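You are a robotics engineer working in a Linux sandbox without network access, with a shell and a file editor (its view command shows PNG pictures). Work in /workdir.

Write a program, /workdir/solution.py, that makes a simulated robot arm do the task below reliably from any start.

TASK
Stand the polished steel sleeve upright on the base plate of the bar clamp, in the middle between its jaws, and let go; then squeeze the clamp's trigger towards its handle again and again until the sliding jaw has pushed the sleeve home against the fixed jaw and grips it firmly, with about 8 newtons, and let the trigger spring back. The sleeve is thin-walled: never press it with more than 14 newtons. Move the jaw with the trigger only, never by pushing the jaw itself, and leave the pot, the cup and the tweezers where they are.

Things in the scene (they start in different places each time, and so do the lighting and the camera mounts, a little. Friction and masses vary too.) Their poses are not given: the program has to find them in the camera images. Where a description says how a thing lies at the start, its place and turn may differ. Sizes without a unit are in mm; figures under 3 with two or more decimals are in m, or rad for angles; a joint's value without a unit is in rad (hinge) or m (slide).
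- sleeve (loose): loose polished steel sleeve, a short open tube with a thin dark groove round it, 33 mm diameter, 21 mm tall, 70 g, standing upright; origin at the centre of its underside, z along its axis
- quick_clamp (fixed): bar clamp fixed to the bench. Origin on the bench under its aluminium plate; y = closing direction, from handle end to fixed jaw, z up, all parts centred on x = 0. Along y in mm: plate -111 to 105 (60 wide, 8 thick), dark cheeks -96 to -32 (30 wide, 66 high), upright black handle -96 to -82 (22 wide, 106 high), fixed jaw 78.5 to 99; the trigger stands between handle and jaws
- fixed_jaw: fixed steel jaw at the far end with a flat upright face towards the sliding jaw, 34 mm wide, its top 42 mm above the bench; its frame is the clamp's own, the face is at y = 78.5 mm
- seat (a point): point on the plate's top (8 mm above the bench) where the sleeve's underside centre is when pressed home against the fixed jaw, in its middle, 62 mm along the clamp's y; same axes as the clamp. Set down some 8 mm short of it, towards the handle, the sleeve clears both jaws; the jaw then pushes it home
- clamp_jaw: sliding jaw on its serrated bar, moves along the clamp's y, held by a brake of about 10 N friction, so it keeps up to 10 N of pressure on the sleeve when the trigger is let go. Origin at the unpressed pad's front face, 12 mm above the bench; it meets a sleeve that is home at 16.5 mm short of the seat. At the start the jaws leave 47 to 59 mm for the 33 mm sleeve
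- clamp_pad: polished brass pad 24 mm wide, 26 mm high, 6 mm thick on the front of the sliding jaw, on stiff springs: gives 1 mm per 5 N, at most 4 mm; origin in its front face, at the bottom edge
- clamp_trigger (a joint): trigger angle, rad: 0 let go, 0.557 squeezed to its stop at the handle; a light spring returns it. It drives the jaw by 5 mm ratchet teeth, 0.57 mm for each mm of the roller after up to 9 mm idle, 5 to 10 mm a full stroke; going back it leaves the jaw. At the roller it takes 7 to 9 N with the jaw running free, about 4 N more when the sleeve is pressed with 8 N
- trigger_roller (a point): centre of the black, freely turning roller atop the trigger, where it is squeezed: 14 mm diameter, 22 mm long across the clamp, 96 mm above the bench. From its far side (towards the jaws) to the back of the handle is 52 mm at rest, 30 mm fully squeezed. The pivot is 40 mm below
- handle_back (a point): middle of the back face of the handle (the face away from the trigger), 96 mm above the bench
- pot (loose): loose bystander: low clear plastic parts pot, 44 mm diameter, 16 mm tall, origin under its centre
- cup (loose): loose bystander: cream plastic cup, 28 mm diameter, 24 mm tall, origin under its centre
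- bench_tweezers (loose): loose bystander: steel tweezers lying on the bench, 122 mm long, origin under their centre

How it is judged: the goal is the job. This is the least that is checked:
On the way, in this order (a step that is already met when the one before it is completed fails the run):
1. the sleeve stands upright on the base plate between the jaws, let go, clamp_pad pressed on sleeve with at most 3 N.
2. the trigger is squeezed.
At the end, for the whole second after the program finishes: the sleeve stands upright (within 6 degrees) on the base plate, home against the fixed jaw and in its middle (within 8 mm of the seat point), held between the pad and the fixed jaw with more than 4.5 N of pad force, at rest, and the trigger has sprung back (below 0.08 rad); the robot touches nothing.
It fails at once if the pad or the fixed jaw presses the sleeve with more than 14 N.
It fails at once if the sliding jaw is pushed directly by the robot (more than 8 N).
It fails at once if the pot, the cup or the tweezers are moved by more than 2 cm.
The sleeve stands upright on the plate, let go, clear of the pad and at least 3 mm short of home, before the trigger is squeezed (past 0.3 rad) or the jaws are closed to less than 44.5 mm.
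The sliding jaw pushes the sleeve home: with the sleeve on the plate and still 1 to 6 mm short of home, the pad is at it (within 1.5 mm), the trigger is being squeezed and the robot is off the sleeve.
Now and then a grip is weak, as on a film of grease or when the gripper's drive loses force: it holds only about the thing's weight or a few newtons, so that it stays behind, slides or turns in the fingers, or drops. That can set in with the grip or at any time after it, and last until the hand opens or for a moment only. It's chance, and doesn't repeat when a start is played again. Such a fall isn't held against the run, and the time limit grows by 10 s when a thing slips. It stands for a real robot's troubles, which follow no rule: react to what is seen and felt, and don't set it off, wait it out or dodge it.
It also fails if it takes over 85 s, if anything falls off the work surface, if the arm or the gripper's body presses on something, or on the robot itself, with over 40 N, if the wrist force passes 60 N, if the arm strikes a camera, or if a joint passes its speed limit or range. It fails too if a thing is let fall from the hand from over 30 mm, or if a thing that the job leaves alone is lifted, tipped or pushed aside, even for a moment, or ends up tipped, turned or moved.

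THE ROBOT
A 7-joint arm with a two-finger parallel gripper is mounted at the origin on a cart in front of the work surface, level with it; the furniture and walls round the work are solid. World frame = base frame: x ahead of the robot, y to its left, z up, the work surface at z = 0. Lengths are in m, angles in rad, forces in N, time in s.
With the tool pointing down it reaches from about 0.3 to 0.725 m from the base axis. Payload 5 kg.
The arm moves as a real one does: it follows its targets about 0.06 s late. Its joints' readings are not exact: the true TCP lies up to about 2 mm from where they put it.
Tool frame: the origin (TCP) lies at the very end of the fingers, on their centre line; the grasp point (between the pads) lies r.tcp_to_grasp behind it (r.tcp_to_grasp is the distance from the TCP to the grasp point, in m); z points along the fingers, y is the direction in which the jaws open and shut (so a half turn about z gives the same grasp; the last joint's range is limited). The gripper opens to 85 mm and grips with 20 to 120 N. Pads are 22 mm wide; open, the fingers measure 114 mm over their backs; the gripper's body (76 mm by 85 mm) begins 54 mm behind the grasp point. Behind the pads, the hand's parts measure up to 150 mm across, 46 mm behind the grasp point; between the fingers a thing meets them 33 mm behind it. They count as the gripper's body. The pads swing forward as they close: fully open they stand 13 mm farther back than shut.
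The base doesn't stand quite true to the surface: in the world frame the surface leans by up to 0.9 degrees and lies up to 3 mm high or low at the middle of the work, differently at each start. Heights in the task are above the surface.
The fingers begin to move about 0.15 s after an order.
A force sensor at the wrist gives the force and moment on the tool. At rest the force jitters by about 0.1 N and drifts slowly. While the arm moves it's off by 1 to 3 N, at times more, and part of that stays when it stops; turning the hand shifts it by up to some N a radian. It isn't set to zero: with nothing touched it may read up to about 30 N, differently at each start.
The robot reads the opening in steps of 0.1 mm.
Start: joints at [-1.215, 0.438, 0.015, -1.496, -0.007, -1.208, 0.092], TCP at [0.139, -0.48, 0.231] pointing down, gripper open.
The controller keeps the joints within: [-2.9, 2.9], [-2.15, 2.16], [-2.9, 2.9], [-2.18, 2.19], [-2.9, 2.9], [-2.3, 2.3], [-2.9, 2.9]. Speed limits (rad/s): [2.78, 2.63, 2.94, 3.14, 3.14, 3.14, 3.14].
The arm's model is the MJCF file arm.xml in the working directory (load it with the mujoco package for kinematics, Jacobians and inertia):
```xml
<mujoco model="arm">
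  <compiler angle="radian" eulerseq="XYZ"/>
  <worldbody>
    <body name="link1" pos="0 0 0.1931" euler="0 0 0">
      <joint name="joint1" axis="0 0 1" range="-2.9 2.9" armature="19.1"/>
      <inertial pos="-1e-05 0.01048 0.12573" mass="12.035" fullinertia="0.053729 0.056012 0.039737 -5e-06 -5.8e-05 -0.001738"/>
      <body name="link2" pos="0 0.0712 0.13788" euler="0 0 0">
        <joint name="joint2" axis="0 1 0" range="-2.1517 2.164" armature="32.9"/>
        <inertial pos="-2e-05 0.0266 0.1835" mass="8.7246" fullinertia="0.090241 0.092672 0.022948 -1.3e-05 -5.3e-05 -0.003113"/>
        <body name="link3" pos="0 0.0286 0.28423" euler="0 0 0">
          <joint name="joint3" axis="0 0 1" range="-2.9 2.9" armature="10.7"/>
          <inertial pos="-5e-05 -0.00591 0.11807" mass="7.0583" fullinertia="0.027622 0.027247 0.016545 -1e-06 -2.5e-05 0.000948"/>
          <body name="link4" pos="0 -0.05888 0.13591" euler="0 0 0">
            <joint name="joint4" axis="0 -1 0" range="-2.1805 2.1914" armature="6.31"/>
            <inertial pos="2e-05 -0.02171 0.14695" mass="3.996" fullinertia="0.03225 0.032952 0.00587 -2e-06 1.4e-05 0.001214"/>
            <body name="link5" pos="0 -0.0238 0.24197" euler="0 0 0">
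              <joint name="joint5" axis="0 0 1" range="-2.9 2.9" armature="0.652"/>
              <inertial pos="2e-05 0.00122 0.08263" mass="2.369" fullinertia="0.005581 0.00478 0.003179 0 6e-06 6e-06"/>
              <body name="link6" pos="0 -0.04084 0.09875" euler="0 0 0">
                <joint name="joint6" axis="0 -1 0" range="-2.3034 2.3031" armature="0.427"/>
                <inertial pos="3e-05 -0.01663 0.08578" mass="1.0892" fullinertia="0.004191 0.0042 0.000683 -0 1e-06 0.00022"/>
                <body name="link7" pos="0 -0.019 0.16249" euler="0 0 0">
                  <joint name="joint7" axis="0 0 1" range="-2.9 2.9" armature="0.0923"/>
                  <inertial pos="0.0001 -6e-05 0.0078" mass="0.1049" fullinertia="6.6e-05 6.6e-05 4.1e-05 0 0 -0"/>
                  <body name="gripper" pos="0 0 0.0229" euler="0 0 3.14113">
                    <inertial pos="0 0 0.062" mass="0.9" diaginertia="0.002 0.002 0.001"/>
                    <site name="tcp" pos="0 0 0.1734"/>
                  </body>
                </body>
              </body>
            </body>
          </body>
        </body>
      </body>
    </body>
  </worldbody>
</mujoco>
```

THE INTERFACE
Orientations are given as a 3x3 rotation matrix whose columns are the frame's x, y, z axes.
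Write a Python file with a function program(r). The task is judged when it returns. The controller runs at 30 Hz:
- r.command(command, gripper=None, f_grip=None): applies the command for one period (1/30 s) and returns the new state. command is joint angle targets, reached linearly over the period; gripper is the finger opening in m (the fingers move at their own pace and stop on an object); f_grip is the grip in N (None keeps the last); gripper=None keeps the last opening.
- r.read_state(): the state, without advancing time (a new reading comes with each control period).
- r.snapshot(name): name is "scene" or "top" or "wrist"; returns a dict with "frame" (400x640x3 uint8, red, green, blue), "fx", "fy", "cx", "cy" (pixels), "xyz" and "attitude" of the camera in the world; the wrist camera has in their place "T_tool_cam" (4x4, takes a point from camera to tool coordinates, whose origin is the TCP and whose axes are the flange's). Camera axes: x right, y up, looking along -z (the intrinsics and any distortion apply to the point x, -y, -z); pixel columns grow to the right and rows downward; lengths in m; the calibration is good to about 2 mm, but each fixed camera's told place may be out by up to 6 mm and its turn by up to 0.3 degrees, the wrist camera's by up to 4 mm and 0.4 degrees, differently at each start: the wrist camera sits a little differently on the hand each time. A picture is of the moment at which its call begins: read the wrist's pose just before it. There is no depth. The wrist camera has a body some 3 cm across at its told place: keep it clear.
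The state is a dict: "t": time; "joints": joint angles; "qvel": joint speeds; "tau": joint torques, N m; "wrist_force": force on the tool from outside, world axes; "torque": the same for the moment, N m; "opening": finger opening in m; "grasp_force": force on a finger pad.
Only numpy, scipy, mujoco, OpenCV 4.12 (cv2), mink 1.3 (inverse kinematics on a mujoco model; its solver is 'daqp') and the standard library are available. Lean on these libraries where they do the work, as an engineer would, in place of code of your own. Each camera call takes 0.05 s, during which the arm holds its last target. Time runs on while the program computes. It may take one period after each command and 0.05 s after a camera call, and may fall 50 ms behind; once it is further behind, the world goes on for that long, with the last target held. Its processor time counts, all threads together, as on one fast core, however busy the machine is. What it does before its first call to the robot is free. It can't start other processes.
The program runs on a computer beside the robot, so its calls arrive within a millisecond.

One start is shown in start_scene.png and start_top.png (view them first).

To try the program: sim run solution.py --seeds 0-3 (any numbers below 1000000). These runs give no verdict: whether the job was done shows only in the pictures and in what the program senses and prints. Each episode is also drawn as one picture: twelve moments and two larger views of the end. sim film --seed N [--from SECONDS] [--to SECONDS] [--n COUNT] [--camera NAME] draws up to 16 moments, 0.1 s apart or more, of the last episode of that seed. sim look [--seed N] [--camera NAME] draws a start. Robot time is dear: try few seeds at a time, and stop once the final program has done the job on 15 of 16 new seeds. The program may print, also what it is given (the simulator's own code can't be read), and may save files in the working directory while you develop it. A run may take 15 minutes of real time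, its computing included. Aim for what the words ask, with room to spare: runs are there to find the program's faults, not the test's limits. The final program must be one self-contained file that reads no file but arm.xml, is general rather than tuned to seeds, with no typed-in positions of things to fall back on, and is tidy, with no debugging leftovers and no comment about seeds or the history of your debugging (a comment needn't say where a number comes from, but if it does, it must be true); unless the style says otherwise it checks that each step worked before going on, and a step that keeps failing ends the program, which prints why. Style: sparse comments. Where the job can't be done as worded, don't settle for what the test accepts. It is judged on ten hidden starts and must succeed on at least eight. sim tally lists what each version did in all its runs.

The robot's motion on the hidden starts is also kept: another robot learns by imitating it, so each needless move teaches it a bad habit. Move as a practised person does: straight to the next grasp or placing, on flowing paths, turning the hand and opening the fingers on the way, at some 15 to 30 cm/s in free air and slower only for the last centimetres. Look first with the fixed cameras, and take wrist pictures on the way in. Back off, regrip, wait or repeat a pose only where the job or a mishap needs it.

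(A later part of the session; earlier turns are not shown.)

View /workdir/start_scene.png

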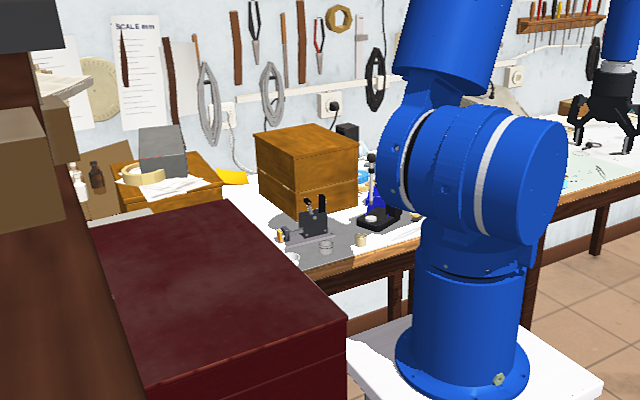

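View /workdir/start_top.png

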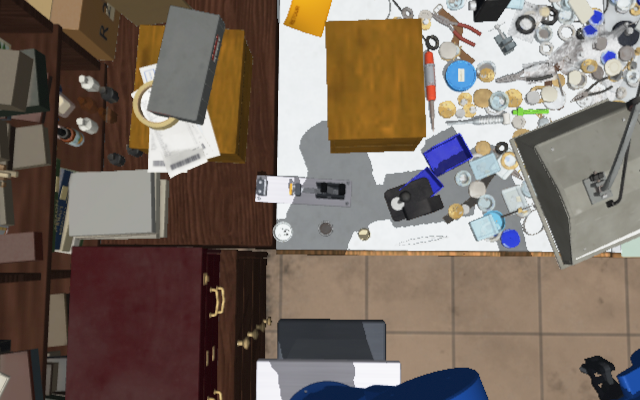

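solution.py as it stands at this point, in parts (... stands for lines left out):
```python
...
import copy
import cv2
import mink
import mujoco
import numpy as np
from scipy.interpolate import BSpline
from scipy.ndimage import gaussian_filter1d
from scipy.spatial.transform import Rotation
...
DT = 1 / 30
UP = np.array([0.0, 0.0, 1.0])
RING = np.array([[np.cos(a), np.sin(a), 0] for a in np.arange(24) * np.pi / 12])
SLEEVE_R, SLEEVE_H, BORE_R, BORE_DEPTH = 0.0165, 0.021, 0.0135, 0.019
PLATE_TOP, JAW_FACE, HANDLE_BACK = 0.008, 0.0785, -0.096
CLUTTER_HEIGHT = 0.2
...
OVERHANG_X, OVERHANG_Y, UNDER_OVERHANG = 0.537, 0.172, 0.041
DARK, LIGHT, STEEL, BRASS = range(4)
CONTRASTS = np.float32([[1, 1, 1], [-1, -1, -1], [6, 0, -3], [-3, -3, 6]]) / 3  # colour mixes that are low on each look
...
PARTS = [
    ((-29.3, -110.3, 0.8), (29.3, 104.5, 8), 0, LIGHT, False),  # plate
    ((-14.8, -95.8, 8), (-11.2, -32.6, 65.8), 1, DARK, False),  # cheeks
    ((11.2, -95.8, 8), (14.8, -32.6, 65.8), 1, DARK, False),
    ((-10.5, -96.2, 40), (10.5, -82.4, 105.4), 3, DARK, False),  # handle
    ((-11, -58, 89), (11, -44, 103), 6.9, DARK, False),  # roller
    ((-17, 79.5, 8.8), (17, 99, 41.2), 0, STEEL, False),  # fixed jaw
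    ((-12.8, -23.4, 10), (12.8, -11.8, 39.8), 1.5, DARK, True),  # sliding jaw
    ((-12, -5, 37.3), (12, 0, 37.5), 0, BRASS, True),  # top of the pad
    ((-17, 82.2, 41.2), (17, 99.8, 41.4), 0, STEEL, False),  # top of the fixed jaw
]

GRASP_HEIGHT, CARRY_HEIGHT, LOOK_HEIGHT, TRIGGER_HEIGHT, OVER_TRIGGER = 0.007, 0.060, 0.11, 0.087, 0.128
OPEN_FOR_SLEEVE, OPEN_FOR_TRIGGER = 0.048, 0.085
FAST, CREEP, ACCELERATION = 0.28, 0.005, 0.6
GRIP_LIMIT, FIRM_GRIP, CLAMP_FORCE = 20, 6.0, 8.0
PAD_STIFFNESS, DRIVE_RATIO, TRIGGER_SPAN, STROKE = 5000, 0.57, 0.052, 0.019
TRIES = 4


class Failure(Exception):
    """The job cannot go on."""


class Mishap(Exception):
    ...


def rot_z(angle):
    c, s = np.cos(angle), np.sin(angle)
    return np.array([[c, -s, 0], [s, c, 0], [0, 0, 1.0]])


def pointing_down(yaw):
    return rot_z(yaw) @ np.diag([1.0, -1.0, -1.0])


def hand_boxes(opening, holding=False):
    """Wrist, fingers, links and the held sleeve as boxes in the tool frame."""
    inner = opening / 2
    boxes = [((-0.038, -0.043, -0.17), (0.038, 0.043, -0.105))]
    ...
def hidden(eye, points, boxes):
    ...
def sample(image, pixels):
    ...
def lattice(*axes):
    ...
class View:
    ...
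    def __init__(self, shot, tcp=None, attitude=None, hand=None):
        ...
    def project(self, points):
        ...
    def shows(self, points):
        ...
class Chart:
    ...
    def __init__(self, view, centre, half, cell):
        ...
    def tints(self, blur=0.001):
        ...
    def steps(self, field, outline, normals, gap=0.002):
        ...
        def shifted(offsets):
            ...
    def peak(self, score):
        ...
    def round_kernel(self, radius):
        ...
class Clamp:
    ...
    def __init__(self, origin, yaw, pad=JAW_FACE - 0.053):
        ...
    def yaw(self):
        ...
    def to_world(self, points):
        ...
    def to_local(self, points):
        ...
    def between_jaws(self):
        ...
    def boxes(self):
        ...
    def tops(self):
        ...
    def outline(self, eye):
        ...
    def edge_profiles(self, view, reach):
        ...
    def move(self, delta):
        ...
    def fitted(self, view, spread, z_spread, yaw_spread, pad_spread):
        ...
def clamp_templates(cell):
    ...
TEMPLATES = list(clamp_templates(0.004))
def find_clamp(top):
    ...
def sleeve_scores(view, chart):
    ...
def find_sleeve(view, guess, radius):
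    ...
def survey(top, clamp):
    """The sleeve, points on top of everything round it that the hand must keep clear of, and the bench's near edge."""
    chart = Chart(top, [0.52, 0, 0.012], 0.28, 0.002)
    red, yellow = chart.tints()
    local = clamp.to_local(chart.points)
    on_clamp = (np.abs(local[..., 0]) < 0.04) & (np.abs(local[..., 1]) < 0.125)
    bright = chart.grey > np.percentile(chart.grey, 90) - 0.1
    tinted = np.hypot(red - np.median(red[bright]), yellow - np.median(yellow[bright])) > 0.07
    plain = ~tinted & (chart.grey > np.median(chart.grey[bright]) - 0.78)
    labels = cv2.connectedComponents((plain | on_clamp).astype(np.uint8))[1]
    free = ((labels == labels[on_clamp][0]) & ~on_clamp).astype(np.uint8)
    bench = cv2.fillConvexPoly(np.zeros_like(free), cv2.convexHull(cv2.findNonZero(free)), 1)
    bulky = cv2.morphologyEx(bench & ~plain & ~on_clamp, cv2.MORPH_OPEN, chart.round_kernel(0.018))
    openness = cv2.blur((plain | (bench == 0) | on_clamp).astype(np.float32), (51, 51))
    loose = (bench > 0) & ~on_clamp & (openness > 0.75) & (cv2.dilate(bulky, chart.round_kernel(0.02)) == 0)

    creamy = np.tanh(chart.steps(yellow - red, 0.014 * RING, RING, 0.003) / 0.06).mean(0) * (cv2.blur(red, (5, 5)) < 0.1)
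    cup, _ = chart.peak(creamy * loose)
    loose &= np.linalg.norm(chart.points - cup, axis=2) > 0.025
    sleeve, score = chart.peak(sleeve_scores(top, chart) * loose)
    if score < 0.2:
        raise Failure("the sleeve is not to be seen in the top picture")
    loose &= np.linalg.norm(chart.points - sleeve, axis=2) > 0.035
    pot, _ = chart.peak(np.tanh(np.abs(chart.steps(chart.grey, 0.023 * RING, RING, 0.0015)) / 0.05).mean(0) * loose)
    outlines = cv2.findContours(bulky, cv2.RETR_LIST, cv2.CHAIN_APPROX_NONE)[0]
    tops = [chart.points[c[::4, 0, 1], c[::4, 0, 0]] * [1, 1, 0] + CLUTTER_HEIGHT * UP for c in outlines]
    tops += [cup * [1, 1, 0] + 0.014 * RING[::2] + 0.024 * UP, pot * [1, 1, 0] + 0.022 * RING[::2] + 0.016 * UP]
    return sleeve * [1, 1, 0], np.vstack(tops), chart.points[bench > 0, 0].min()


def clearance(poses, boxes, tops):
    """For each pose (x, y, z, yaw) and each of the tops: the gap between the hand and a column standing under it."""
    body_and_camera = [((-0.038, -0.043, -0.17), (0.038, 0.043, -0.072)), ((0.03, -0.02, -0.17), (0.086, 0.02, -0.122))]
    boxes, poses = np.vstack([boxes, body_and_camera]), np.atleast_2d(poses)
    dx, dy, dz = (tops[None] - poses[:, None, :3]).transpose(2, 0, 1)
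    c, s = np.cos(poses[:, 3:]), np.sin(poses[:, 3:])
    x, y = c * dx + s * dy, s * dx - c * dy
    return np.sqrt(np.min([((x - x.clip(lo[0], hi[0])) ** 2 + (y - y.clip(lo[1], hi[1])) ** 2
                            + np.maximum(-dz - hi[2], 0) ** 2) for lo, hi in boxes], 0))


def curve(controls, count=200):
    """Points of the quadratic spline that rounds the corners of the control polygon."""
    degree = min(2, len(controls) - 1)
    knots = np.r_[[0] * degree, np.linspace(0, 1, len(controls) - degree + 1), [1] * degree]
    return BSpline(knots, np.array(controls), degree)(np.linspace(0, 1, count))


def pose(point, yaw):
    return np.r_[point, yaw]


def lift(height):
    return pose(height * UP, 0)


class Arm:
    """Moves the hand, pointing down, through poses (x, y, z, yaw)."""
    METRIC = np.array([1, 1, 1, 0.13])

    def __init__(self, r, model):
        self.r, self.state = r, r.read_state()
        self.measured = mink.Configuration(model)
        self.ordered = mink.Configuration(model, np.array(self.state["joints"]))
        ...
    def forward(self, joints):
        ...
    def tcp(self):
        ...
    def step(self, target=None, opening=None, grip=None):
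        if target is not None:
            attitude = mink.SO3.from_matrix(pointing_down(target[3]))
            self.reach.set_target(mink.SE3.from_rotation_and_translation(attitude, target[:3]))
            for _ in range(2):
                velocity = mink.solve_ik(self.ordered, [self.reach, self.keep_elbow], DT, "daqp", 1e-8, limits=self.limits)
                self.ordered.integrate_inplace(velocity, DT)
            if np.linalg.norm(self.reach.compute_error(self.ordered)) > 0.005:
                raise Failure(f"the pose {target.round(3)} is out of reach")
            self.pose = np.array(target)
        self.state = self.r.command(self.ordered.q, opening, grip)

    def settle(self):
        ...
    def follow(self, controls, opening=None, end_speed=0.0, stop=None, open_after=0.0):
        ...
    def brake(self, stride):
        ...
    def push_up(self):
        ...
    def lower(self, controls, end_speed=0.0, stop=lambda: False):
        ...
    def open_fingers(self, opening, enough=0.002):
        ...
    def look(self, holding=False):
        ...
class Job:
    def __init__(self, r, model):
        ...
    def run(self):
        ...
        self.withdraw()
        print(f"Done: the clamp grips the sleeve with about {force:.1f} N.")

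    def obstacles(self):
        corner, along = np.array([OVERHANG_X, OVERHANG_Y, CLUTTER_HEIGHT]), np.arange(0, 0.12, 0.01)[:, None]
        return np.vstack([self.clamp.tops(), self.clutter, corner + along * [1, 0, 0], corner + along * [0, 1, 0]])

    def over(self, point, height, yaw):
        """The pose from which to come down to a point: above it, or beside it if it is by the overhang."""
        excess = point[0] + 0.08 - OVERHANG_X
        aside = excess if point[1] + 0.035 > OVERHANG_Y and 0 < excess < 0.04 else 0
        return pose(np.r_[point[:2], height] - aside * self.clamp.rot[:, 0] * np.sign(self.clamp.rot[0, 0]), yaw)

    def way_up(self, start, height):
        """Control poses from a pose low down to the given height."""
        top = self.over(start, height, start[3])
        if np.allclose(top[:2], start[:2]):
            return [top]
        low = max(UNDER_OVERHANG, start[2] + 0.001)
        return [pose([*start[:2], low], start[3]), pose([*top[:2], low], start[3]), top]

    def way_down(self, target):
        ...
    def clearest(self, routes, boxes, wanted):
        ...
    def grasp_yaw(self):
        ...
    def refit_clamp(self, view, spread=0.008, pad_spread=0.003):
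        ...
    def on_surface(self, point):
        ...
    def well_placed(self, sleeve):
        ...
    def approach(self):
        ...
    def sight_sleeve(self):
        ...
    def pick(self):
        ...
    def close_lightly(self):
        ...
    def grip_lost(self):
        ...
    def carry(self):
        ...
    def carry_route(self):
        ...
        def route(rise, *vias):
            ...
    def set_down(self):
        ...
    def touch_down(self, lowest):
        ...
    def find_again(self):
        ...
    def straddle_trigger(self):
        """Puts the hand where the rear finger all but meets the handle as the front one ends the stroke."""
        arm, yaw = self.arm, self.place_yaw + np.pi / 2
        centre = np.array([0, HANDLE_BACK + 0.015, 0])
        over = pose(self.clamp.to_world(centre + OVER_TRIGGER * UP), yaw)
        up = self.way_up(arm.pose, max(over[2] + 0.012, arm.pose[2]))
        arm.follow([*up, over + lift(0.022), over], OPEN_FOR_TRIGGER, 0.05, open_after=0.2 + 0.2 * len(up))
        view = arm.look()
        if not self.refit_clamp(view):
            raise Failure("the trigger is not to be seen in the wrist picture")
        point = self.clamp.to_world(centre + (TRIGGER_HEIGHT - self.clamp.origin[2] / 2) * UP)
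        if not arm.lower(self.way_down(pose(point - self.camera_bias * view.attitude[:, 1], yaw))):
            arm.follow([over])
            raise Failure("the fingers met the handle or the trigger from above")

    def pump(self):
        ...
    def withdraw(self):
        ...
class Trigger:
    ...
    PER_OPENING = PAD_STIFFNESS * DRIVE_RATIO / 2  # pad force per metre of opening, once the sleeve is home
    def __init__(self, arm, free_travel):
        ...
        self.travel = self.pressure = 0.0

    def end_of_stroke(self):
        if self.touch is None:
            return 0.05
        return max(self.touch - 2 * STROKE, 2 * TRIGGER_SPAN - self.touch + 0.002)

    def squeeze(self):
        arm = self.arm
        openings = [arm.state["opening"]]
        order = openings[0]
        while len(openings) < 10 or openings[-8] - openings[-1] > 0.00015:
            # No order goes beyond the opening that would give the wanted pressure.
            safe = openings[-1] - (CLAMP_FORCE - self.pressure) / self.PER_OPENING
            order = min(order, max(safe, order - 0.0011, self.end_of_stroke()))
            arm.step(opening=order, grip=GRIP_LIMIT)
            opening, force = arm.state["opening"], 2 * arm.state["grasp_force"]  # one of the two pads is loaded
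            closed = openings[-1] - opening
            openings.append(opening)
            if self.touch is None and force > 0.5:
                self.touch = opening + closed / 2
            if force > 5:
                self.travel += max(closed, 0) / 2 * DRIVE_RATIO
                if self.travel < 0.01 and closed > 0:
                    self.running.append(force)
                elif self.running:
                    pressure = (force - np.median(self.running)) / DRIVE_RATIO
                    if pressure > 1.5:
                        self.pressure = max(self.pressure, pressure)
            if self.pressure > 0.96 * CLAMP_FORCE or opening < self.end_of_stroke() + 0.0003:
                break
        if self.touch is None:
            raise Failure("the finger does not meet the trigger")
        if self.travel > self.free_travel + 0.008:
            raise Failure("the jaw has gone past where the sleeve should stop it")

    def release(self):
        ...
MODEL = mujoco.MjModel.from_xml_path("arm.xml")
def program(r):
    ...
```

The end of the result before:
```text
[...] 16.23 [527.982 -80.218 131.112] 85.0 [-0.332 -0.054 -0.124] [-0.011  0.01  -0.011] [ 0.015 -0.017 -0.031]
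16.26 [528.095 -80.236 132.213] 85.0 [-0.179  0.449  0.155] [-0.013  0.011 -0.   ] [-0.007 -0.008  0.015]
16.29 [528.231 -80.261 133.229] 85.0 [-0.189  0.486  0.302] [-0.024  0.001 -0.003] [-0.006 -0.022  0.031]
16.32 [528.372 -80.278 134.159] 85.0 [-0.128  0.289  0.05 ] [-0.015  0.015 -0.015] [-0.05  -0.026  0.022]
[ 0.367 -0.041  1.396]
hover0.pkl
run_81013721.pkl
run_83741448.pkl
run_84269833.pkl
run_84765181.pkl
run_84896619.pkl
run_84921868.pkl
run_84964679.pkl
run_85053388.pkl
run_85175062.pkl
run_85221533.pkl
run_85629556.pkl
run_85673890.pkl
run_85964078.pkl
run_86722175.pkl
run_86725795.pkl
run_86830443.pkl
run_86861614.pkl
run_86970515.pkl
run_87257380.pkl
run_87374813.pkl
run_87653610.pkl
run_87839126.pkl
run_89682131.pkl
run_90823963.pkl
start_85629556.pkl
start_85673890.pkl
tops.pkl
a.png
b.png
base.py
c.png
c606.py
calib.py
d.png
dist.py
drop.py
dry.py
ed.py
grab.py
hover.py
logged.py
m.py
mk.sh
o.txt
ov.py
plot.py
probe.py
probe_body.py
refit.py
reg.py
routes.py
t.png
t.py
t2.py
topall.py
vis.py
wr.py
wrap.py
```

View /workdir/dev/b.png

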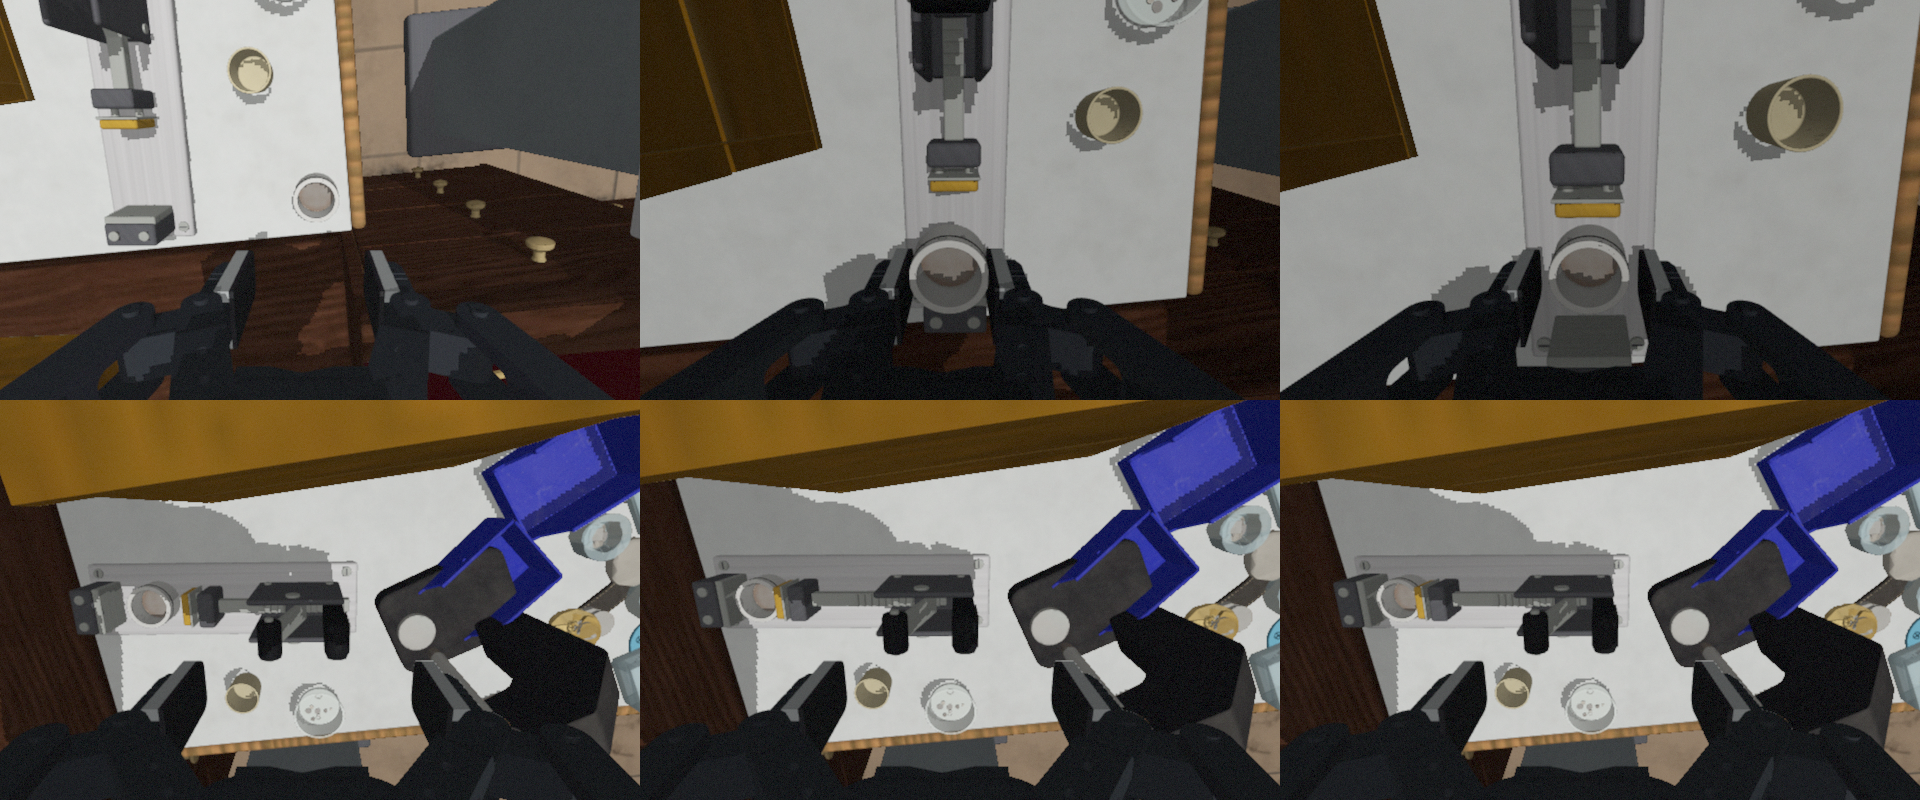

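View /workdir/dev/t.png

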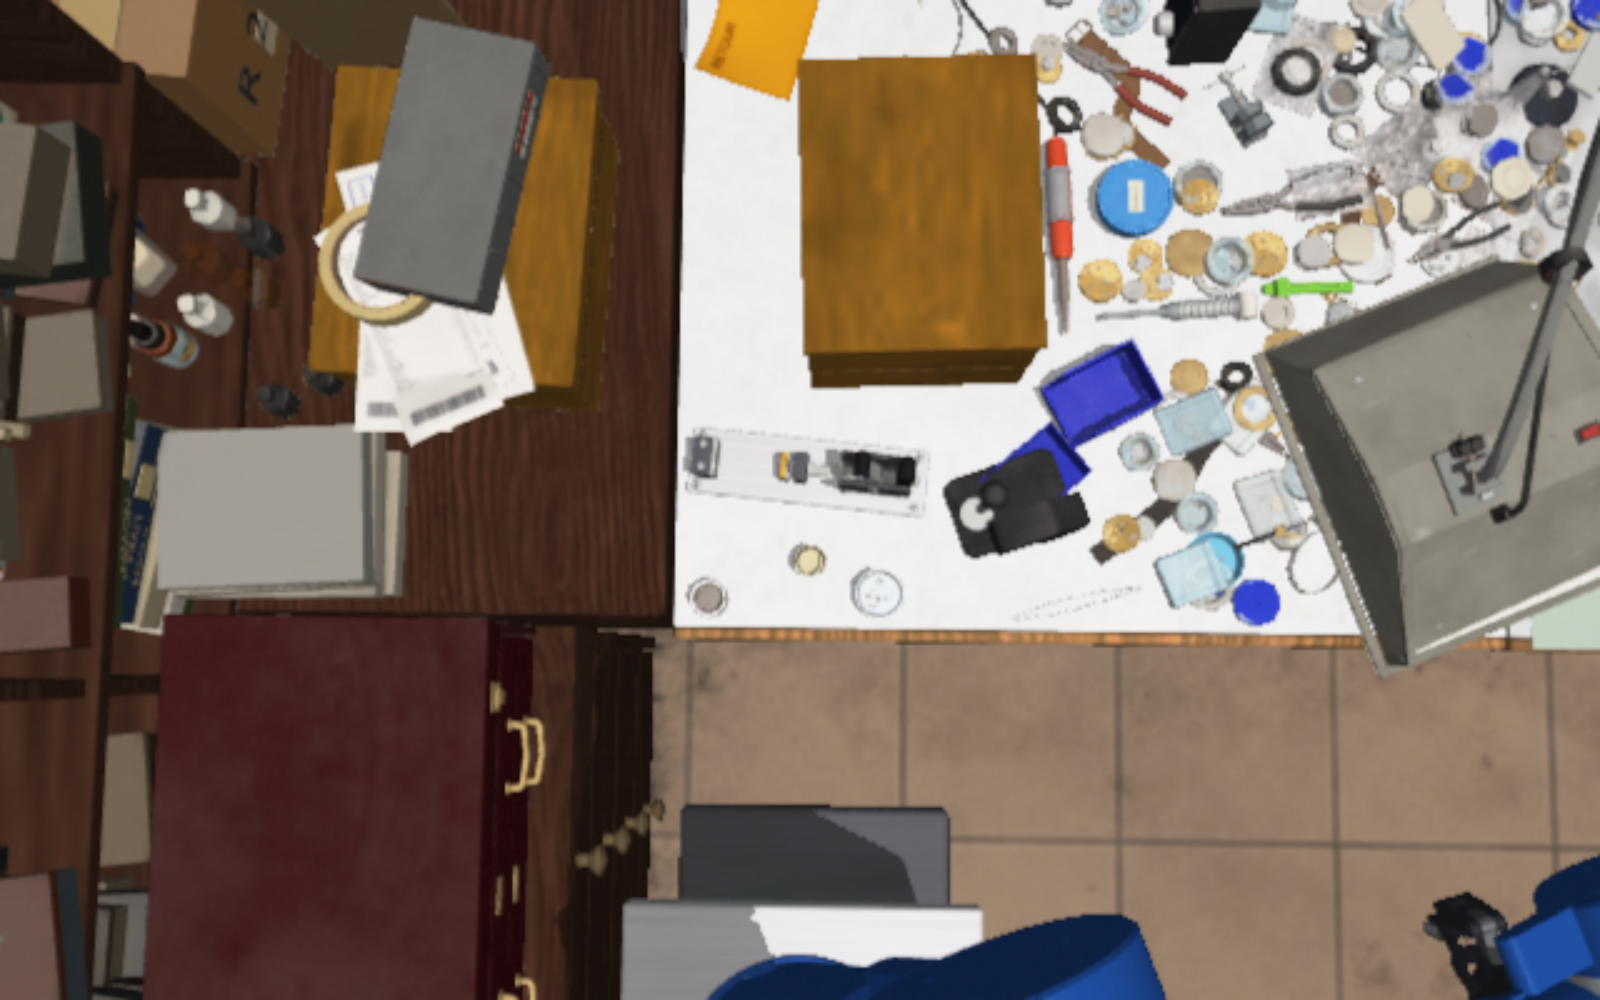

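```bash
cd /workdir && cat dev/topall.py; cat dev/dry.py; cat dev/wrap.py; cat dev/ed.py
```

```text
import sys,pickle,glob,os; sys.path.insert(0,".")
src=open("solution.py").read().replace("    if score < 0.2:\n","    LOG.append((score,chart.peak(sleeve_scores(top, chart) * loose*(np.linalg.norm(chart.points - sleeve, axis=2) > 0.012))[1],cup))\n    if score < 0.2:\n")
src=src.replace('    clamp, support = max(fits','    RK.append((int(np.argmax([f[1] for f in fits])),round(max(m[0] for m in matches)-max(m[0] for m in matches if abs(m[1])>.6),2)))\n    clamp, support = max(fits'); RK=[]; LOG=[]; exec(src)
T={}
for f in sorted(glob.glob("data/run_*.pkl")): T[f[9:-4]]=pickle.load(open(f,"rb"))[1][0][2]
top=pickle.load(open("data/hover0.pkl","rb"))[0]
for f in glob.glob("tops/*.png"): T[f[5:-4]]=dict(top,frame=np.ascontiguousarray(cv2.imread(f)[...,::-1]))
R=[];ims=[]
for k,s in T.items():
    v=View(s)
    try: c=find_clamp(v); sl,_,_=survey(v,c)
    except Failure as e: print(k,e); continue
    R.append((round(LOG[-1][0]-LOG[-1][1],2),round(LOG[-1][0],2),k,round(c.fitted(v,.003,1e-4,.02,.005)[1],2),round(np.degrees(c.yaw))))
    cr=lambda p:cv2.resize(cv2.getRectSubPix(s["frame"],(24,24),tuple(v.project(p*[1,1,0]+[0,0,.012]))),(40,40))
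    ims.append(np.hstack([cr(sl),cr(LOG[-1][2]),np.zeros((40,4,3),np.uint8)])[...,::-1])
print(sorted(R)[:8]); print(sorted(R,key=lambda r:r[3])[:4],min(r[4] for r in R),max(r[4] for r in R),len(R))
while len(ims)%20: ims.append(ims[0]*0)
cv2.imwrite("dev/a.png",np.vstack([np.hstack(ims[i:i+20]) for i in range(0,len(ims),20)]))
print(sorted(RK)[-6:],sorted(r[1] for r in RK)[:8])
import sys,pickle,time; sys.path.insert(0,".")
from solution import *
T=pickle.load(open("data/tops.pkl","rb")); lim=np.array([2.78,2.63,2.94,3.14,3.14,3.14,3.14]); R=[]
class F:
    def __init__(s,top): s.top=top; s.Q=[np.array([-1.215,.438,.015,-1.496,-.007,-1.208,.092])]
    def read_state(s): return dict(joints=s.Q[-1],wrist_force=np.zeros(3),grasp_force=9,opening=.08)
    def command(s,q,g,f): s.Q.append(np.array(q)); return s.read_state()
    def snapshot(s,n): return s.top
for i,top in T.items():
    r=F(top); j=Job(r,MODEL); a=j.arm; t=time.time()
    try:
        j.approach(); j.pick(); j.carry(); a.lower(j.way_down(pose(j.clamp.between_jaws()+.007*UP,j.place_yaw)))
        over=pose(j.clamp.to_world([0,-.081,OVER_TRIGGER]),j.place_yaw+np.pi/2); a.follow([*j.way_up(a.pose,over[2]+.012),over+lift(.022),over])
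    except Failure as e: print(i,e)
    Q=np.array(r.Q); R.append([(np.abs(np.diff(Q,axis=0))*30/lim).max(),*np.abs(Q).max(0),len(Q)/30,(time.time()-t)/len(Q)*1000,np.linalg.norm(a.tcp()-a.pose[:3])*1000])
print(np.max(R,0).round(2))

import os, pickle
_program = program
_DROP = None
def _spy(obj,name,fmt):
    f=getattr(obj,name)
    def g(*a,**k):
        try: out=f(*a,**k)
        finally: pass
        print("  ",name,fmt(a,out)); return out
    setattr(obj,name,g)
_spy(Job,"refit_clamp",lambda a,o:(o,(a[0].clamp.origin*1000).round(1),float(round(a[0].clamp.pad*1000,1))))
_spy(Job,"well_placed",lambda a,o:(o,((a[0].clamp.to_local(a[1])-a[0].clamp.to_local(a[0].clamp.between_jaws()))*1000).round(1)))
_spy(Trigger,"squeeze",lambda a,o:np.round([a[0].touch*1e3,a[0].travel*1e3,a[0].free_travel*1e3,a[0].pressure],1))
_w=Job.withdraw
def _withdraw(self):
    _w(self); s=find_sleeve(self.arm.look(),self.clamp.to_world([0,.062,.008]),.012); print("   end",None if s is None else (self.clamp.to_local(s)*1000).round(1))
Job.withdraw=_withdraw
class _Proxy:
    def __init__(s, r): s.r=r; s.log=[]; s.shots=[]; s.t0=None; s.done=False
    def read_state(s): return s.r.read_state()
    def command(s,q,g=None,f=None):
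        t=s.r.read_state()["t"]
        if _DROP is not None and s.t0 is not None and not s.done and t>s.t0+_DROP: g=.0335; s.done=True; print("   loosened",t)
        st=s.r.command(q,g,f); s.log.append((dict(st),np.array(q),g))
        if s.t0 is None and st["grasp_force"]>6: s.t0=t
        return st
    def snapshot(s,n):
        st=s.r.read_state(); w=s.r.snapshot(n); s.shots.append((n,dict(st),w)); return w
def program(r):
    np.set_printoptions(precision=4,suppress=True,linewidth=200)
    p=_Proxy(r)
    try: _program(p)
    finally:
        k=int(p.shots[0][2]["frame"].sum()); print("log",k,"max grip",round(max(l[0]["grasp_force"] for l in p.log),1))
        pickle.dump((p.log,p.shots),open("data/run_%d.pkl"%k,"wb"))
s=open("solution.py").read()
def rep(a,b):
    global s
    assert s.count(a)==1,(s.count(a),a); s=s.replace(a,b)
def between(a,b,new):
    global s
    i=s.index(a); j=s.index(b,i); s=s[:i]+new+s[j:]
def save(): open("solution.py","w").write(s)
```

```bash
cd /workdir && cat > dev/stand.py <<'E'
import sys,pickle,glob; sys.path.insert(0,".")
from solution import *
np.set_printoptions(precision=3,suppress=True,linewidth=200)
T=pickle.load(open("data/tops.pkl","rb"))
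for f in sorted(glob.glob("data/run_*.pkl")): T["r"+f[9:-4]]=pickle.load(open(f,"rb"))[1][0][2]
R=[]
for k,s in T.items():
    v=View(s); c=find_clamp(v); sl,cl,_=survey(v,c)
    ctr=c.to_world([0,-.081,0]); P=pose(ctr+TRIGGER_HEIGHT*UP,c.yaw)
    g=clearance(P,hand_boxes(.085),cl[cl[:,2]>.1]).min()
    R.append((k,ctr[0],ctr[1],np.degrees(c.yaw),g,c.to_world([0,-.156,0])))
R.sort(key=lambda r:r[5][1])
for r in R[:45]: print(r[0],np.array(r[1:5]),r[5][:2])
print([ (r[0],round(r[4],3)) for r in R if r[4]<.004],len(R))
v=View(T["r86725795"]); im=cv2.resize(T["r86725795"]["frame"][...,::-1],None,fx=8,fy=8,interpolation=cv2.INTER_CUBIC)
for r in R:
    cv2.circle(im,tuple(((v.project(r[5])+.5)*8).astype(int)),4,(0,0,255) if r[0]!="r86725795" else (0,255,0),-1)
for x in np.arange(.44,.62,.02):
  for y in np.arange(-.24,-.08,.02):
    p=tuple(((v.project(np.array([x,y,0]))+.5)*8).astype(int)); cv2.drawMarker(im,p,(255,128,0),0,8); cv2.putText(im,f"{x*100:.0f},{y*100:.0f}",p,0,.35,(0,160,0))
cv2.imwrite("dev/t.png",im[1150:2000,2500:3700])
pickle.dump(R,open("data/handles.pkl","wb"))
E
python dev/stand.py
```

View /workdir/dev/t.png

```text
107 [ 0.435 -0.089 -0.57   0.025] [ 0.434 -0.164]
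r89682131 [ 0.546 -0.082 -0.052  0.006] [ 0.546 -0.157]
35 [ 0.539 -0.081 -1.844  0.   ] [ 0.537 -0.156]
49 [ 0.559 -0.08  -0.79   0.003] [ 0.558 -0.155]
16 [ 0.554 -0.079 -2.846  0.001] [ 0.55  -0.154]
20 [ 0.547 -0.078 -0.442  0.005] [ 0.546 -0.153]
r86725795 [ 0.536 -0.078 -5.766  0.   ] [ 0.529 -0.153]
118 [ 0.534 -0.077 -1.458  0.002] [ 0.532 -0.152]
144 [ 0.541 -0.077 -3.65   0.005] [ 0.537 -0.152]
196 [  0.527  -0.078 -12.046   0.   ] [ 0.511 -0.151]
111 [ 0.561 -0.076 -0.453  0.009] [ 0.56  -0.151]
29 [  0.527  -0.077 -11.817   0.   ] [ 0.512 -0.151]
108 [ 0.545 -0.076 -2.058  0.004] [ 0.542 -0.15 ]
154 [ 0.563 -0.076 -2.641  0.009] [ 0.56 -0.15]
46 [ 0.562 -0.075 -4.566  0.009] [ 0.556 -0.15 ]
r84765181 [ 0.562 -0.075 -3.17   0.008] [ 0.558 -0.15 ]
126 [ 0.539 -0.075 -1.524  0.007] [ 0.537 -0.15 ]
64 [ 0.557 -0.075 -7.017  0.007] [ 0.547 -0.15 ]
38 [ 0.555 -0.076 -9.79   0.005] [ 0.543 -0.149]
93 [  0.546  -0.075 -10.614   0.006] [ 0.532 -0.149]
165 [ 0.564 -0.074 -0.553  0.009] [ 0.563 -0.149]
90 [ 0.555 -0.073 -2.52   0.007] [ 0.551 -0.148]
71 [  0.525  -0.075 -14.628   0.013] [ 0.506 -0.148]
31 [  0.538  -0.075 -15.578   0.006] [ 0.518 -0.147]
103 [ 0.557 -0.073 -6.553  0.007] [ 0.548 -0.147]
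10 [ 0.548 -0.072 -3.278  0.009] [ 0.544 -0.147]
189 [  0.519  -0.075 -17.652   0.007] [ 0.497 -0.147]
139 [  0.548  -0.074 -14.491   0.007] [ 0.529 -0.147]
146 [ 0.557 -0.072 -5.528  0.009] [ 0.55  -0.147]
179 [ 0.557 -0.072 -2.539  0.009] [ 0.554 -0.147]
73 [  0.525  -0.074 -15.679   0.005] [ 0.504 -0.146]
59 [ 0.544 -0.071 -0.801  0.009] [ 0.543 -0.146]
115 [  0.525  -0.072 -11.042   0.004] [ 0.51  -0.146]
119 [  0.537  -0.074 -18.382   0.003] [ 0.513 -0.145]
195 [ 0.547 -0.071 -6.606  0.009] [ 0.538 -0.145]
57 [ 0.545 -0.07  -5.317  0.009] [ 0.538 -0.145]
177 [ 0.561 -0.069 -2.091  0.009] [ 0.558 -0.144]
88 [  0.542  -0.071 -12.738   0.009] [ 0.525 -0.144]
25 [ 0.531 -0.069 -4.212  0.009] [ 0.525 -0.144]
r84921868 [ 0.542 -0.069 -4.841  0.009] [ 0.536 -0.144]
169 [ 0.538 -0.069 -5.397  0.009] [ 0.531 -0.143]
79 [  0.526  -0.07  -11.885   0.007] [ 0.511 -0.143]
135 [ 0.533 -0.069 -9.104  0.009] [ 0.521 -0.143]
149 [ 0.551 -0.068 -0.675  0.009] [ 0.55  -0.143]
58 [  0.54   -0.07  -16.044   0.009] [ 0.52  -0.142]
[(35, np.float64(0.0)), (49, np.float64(0.003)), (16, np.float64(0.001)), ('r86725795', np.float64(0.0)), (118, np.float64(0.002)), (196, np.float64(0.0)), (29, np.float64(0.0)), (108, np.float64(0.004)), (119, np.float64(0.003))] 224
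```

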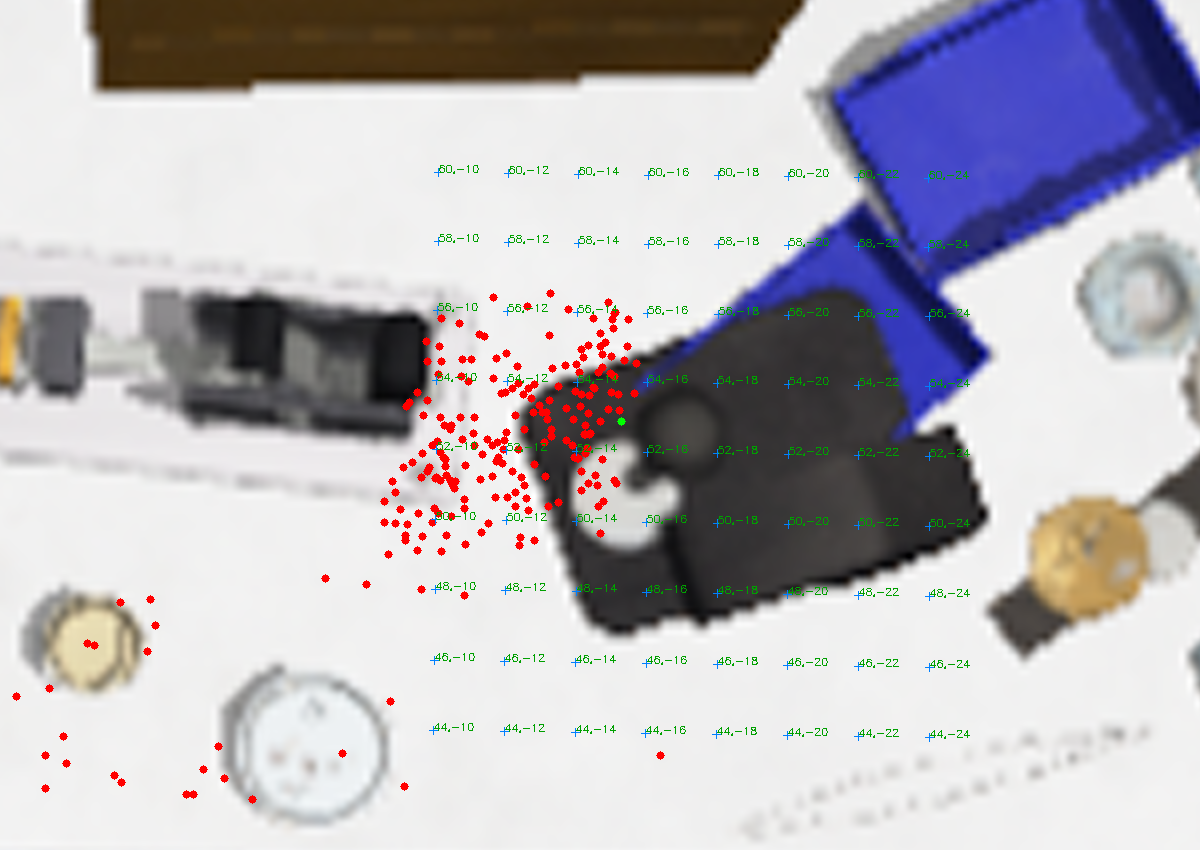

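```bash
cd /workdir && cat > dev/probe2_body.py <<'E'

def program(r):
    np.set_printoptions(precision=4,suppress=True)
    a=Arm(r,MODEL); Y=np.pi/2
    a.follow([pose([.42,-.25,.26],a.pose[3]),pose([.505,-.10,.24],Y),pose([.505,-.10,.2],Y)],0.0)
    def feel(start,d,length):
        a.follow([pose(start,Y)]); a.settle(); a.settle(); F=[a.state["wrist_force"]]; hit=False
        for i in range(int(length/.0005)):
            a.step(a.pose+pose(np.array(d)*.0005,0)); F.append(a.state["wrist_force"])
            f=F[-1]-np.median(F[-10:-1],0)
            if np.linalg.norm(f)>3: hit=True; break
        print(start,d,hit,a.tcp(),f.round(1),round(a.state["t"],1))
        a.follow([pose(start,Y)])
    for x,z in ((.505,.185),(.505,.165),(.505,.145),(.505,.125),(.505,.10),(.475,.145),(.535,.145)):
        feel([x,-.10,z],[0,-1,0],.06)
    a.follow([pose([.505,-.10,.215],Y)])
    for x,y in ((.505,-.152),(.51,-.185)):
        feel([x,y,.215],[0,0,-1],.08)
E
cat solution.py dev/probe2_body.py > dev/probe2.py && sim run dev/probe2.py --seeds 7
```

```text
seed 7: ran (41.53 s)
  peaks (forces smoothed over 0.04 s; joint_speed as a share of its limit): {'wrist_N': 19.12, 'joint_speed': 0.54}
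  printed:
    [0.505, -0.1, 0.185] [0, -1, 0] True [ 0.5049 -0.1343  0.185 ] [-0.   4.3 -0.6] 6.3
    [0.505, -0.1, 0.165] [0, -1, 0] True [ 0.505  -0.1323  0.1649] [0.4 6.2 0.6] 10.0
    [0.505, -0.1, 0.145] [0, -1, 0] True [ 0.505  -0.1307  0.145 ] [0.2 5.9 0.6] 13.5
    [0.505, -0.1, 0.125] [0, -1, 0] True [ 0.505  -0.1295  0.125 ] [-0.3  7.6  4. ] 16.9
    [0.505, -0.1, 0.1] [0, -1, 0] True [ 0.505  -0.1257  0.1   ] [0.4 8.8 1. ] 20.1
    [0.475, -0.1, 0.145] [0, -1, 0] True [ 0.475  -0.1346  0.145 ] [-0.3  4.6  2.2] 24.0
    [0.535, -0.1, 0.145] [0, -1, 0] True [ 0.5353 -0.1393  0.1451] [2.1 2.  1.9] 28.4
    [0.505, -0.152, 0.215] [0, 0, -1] True [ 0.505  -0.152   0.1934] [-1.1  0.6  9.6] 32.5
    [0.51, -0.185, 0.215] [0, 0, -1] False [ 0.51   -0.1849  0.1358] [-0.2  0.1 -0.1] 39.3
seed 7 drawn, picture: /workdir/pics/film_43_7.png
1 run
```

```bash
cd /workdir && cp solution.py dev/v14.py && cat > dev/e.py <<'E'
exec(open("dev/ed.py").read())
rep('''def pointing_down(yaw):
    return rot_z(yaw) @ np.diag([1.0, -1.0, -1.0])
''','''def pointing_down(yaw, lean):
    return Rotation.from_euler("xz", [np.pi - lean, yaw]).as_matrix()
''')
rep("pointing_down(target[3])","pointing_down(*target[3:])")
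rep('''def pose(point, yaw):
    return np.r_[point, yaw]
''','''def pose(point, yaw, lean=0.0):
    return np.r_[point, yaw, lean]
''')
rep('through poses (x, y, z, yaw)."""\n    METRIC = np.array([1, 1, 1, 0.13])','through poses (x, y, z, yaw, lean about the tool\'s x axis)."""\n    METRIC = np.array([1, 1, 1, 0.13, 0.2])')
rep('"""For each pose (x, y, z, yaw) and each','"""For each upright pose and each')
rep("np.cos(poses[:, 3:]), np.sin(poses[:, 3:])","np.cos(poses[:, 3:4]), np.sin(poses[:, 3:4])")
rep("def over(self, point, height, yaw):","def over(self, point, height, *turn):")
rep("np.sign(self.clamp.rot[0, 0]), yaw)","np.sign(self.clamp.rot[0, 0]), *turn)")
rep("top = self.over(start, height, start[3])","top = self.over(start, height, *start[3:])")
rep("return [pose([*start[:2], low], start[3]), pose([*top[:2], low], start[3]), top]","return [start + lift(low - start[2]), top + lift(low - height), top]")
rep("PAD_STIFFNESS, DRIVE_RATIO, TRIGGER_SPAN, STROKE = 5000, 0.57, 0.052, 0.019\n",
    "PAD_STIFFNESS, DRIVE_RATIO, STROKE, LEAN = 5000, 0.57, 0.019, 0.21\nTRIGGER_SPAN, TRIGGER_TRAVEL, TRIGGER_LEVER = 0.052, 0.022, 0.040\n")
between("        centre = np.array([0, HANDLE_BACK + 0.015, 0])","        up = self.way_up(arm.pose, max(over[2]",
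'''        centre, lean = np.array([0, HANDLE_BACK + 0.015, TRIGGER_HEIGHT]), 0.0
        if clearance(pose(self.clamp.to_world(centre), yaw), hand_boxes(OPEN_FOR_TRIGGER), self.clutter).min() < 0.02:
            # Leaning towards the jaws keeps the rear finger's links off what stands behind the handle.
            centre, lean = centre + [0, -0.002, 0.005], LEAN * np.sign(np.cos(yaw - self.clamp.yaw))
        over = pose(self.clamp.to_world([*centre[:2], OVER_TRIGGER]), yaw, lean)
''')
rep("point = self.clamp.to_world(centre + (TRIGGER_HEIGHT - self.clamp.origin[2] / 2) * UP)","point = self.clamp.to_world(centre) - self.clamp.origin[2] / 2 * UP")
rep("view.attitude[:, 1], yaw))):","view.attitude[:, 1], yaw, lean))):")
rep('''    def squeeze(self):
''','''    def roller_force(self):
        """The push along the clamp that would work the trigger as the finger does; only one pad is loaded."""
        state = self.arm.state
        moved = 0 if self.touch is None else (self.touch - state["opening"]) / 2
        angle = (moved - TRIGGER_TRAVEL / 2) / TRIGGER_LEVER
        return 2 * state["grasp_force"] * np.cos(angle + abs(self.arm.pose[4])) / np.cos(angle)

    def squeeze(self):
''')
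rep('2 * arm.state["grasp_force"]  # one of the two pads is loaded','self.roller_force()')
save()
E
python dev/e.py && cat > dev/stand2.py <<'E'
import sys,pickle; sys.path.insert(0,".")
from solution import *
print(pointing_down(.3,0)-rot_z(.3)@np.diag([1,-1,-1]), pointing_down(0,.21)[:,2])
R=pickle.load(open("data/handles.pkl","rb"))
post=np.array([[.505,-.154,z] for z in np.arange(.0,.19,.005)])
def gap(x,y,yaw,lean):
    c=Clamp([x,y,0],yaw); m=9
    for dz in np.arange(0,.05,.005):
        p=c.to_world([0,-.002*(lean>0),.087+.005*(lean>0)+dz]); l=(post-p)@pointing_down(yaw,lean)
        for lo,hi in hand_boxes(.085): m=min(m,np.linalg.norm(l-l.clip(lo,hi),axis=1).min()-.009)
    return m
A=np.array([(r[4],gap(r[1],r[2],np.radians(r[3]),0),gap(r[1],r[2],np.radians(r[3]),.21)) for r in R])
L=A[:,0]<.02; print("lean share",L.mean(),"upright min true gap",np.sort(A[~L,1])[:5],"lean min",np.sort(A[L,2])[:8])
print([(R[i][0],A[i].round(3)) for i in np.argsort(A[:,1])[:8]])
E
python dev/stand2.py; sed -i 's/over=pose(j.clamp.to_world(\[0,-.081,OVER_TRIGGER\]),j.place_yaw+np.pi\/2)/over=pose(j.clamp.to_world([0,-.081,OVER_TRIGGER]),j.place_yaw+np.pi\/2,.21)/' dev/dry.py; python dev/dry.py
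```

```text
[[-1.11022302e-16  0.00000000e+00  3.61907875e-17]
 [ 0.00000000e+00  1.11022302e-16 -1.16994977e-16]
 [ 0.00000000e+00  1.22464680e-16  1.11022302e-16]] [ 0.         -0.2084599  -0.97803091]
lean share 0.8392857142857143 upright min true gap [0.0190683  0.02217783 0.03082084 0.03133567 0.03445812] lean min [0.00560026 0.00587135 0.00596693 0.00608283 0.00616194 0.00621713
 0.0080385  0.00913461]
[(196, array([ 0.   , -0.005,  0.006])), (189, array([ 0.007, -0.005,  0.006])), (29, array([ 0.   , -0.004,  0.006])), ('r86725795', array([ 0.   , -0.004,  0.006])), (71, array([ 0.013, -0.003,  0.008])), (118, array([ 0.002, -0.001,  0.006])), (73, array([ 0.005, -0.001,  0.009])), (115, array([0.004, 0.   , 0.011]))]
[0.7  1.22 0.9  0.02 1.99 0.3  1.26 2.8  8.93 1.84 0.  ]
```

```bash
cd /workdir && cat > dev/e.py <<'E'
exec(open("dev/ed.py").read())
rep('''        if clearance(pose(self.clamp.to_world(centre), yaw), hand_boxes(OPEN_FOR_TRIGGER), self.clutter).min() < 0.02:
''','''        x, y, z = self.clamp.to_local(self.clutter).T
        if np.any((np.hypot(x, y - HANDLE_BACK + 0.055) < 0.03) & (z > TRIGGER_HEIGHT)):
''')
save()
E
python dev/e.py && sed -i 's/g=clearance(P,hand_boxes(.085),cl\[cl\[:,2\]>.1\]).min()/x,y,z=c.to_local(cl).T; g=np.hypot(x,y-HANDLE_BACK+.055)[z>.087].min()/' dev/stand.py && python dev/stand.py >/dev/null && sed -i 's/A\[:,0\]<.02/A[:,0]<.03/' dev/stand2.py && python dev/stand2.py | tail -2
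```

```text
 0.00913461 0.00974793]
[(196, array([ 0.014, -0.005,  0.006])), (189, array([ 0.023, -0.005,  0.006])), (29, array([ 0.012, -0.004,  0.006])), ('r86725795', array([ 0.004, -0.004,  0.006])), (71, array([ 0.105, -0.003,  0.008])), (118, array([ 0.007, -0.001,  0.006])), (73, array([ 0.02 , -0.001,  0.009])), (115, array([0.018, 0.   , 0.011]))]
```

```bash
cd /workdir && cat > dev/stand3.py <<'E'
import sys,pickle,glob; sys.path.insert(0,".")
src=open("solution.py").read().replace("    outlines = cv2.findContours(bulky","    LOG.append((bulky,bench,plain,chart.grey,on_clamp))\n    outlines = cv2.findContours(bulky"); LOG=[]; exec(src)
T={}
top=pickle.load(open("data/hover0.pkl","rb"))[0]
for f in glob.glob("tops/*.png"): T[f[5:-4]]=dict(top,frame=np.ascontiguousarray(cv2.imread(f)[...,::-1]))
T.update({str(k):v for k,v in pickle.load(open("data/tops.pkl","rb")).items()})
R=[]
for k,s in T.items():
    v=View(s); c=find_clamp(v); sl,cl,_=survey(v,c); cl=cl[cl[:,2]>.1]
    R.append((round(np.linalg.norm(cl[:,:2]-[.525,-.165],axis=1).min(),3),k,LOG[-1]))
R.sort(key=lambda r:-r[0]); print([r[:2] for r in R[:25]],np.median([r[0] for r in R]))
ims=[]
for r in R[:5]+[R[150]]:
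    b,be,p,g,oc=r[2]; g=np.clip((np.exp(g)-20),0,255).astype(np.uint8)
    ims.append(np.vstack([np.dstack([g]*3)[::-1,::-1],np.dstack([be*120,p*120,b*255]).astype(np.uint8)[::-1,::-1]]))
cv2.imwrite("dev/t.png",np.hstack(ims))
E
python dev/stand3.py
```

View /workdir/dev/t.png

```text
[(np.float64(0.087), '449'), (np.float64(0.079), '173'), (np.float64(0.077), '71'), (np.float64(0.071), '491'), (np.float64(0.045), '489'), (np.float64(0.04), '415'), (np.float64(0.036), '464'), (np.float64(0.035), '422'), (np.float64(0.035), '430'), (np.float64(0.035), '470'), (np.float64(0.035), '462'), (np.float64(0.033), '433'), (np.float64(0.032), '497'), (np.float64(0.031), '495'), (np.float64(0.031), '481'), (np.float64(0.03), '467'), (np.float64(0.029), '406'), (np.float64(0.029), '478'), (np.float64(0.029), '477'), (np.float64(0.028), '418'), (np.float64(0.028), '407'), (np.float64(0.027), '402'), (np.float64(0.027), '403'), (np.float64(0.026), '463'), (np.float64(0.026), '450')] 0.011
```

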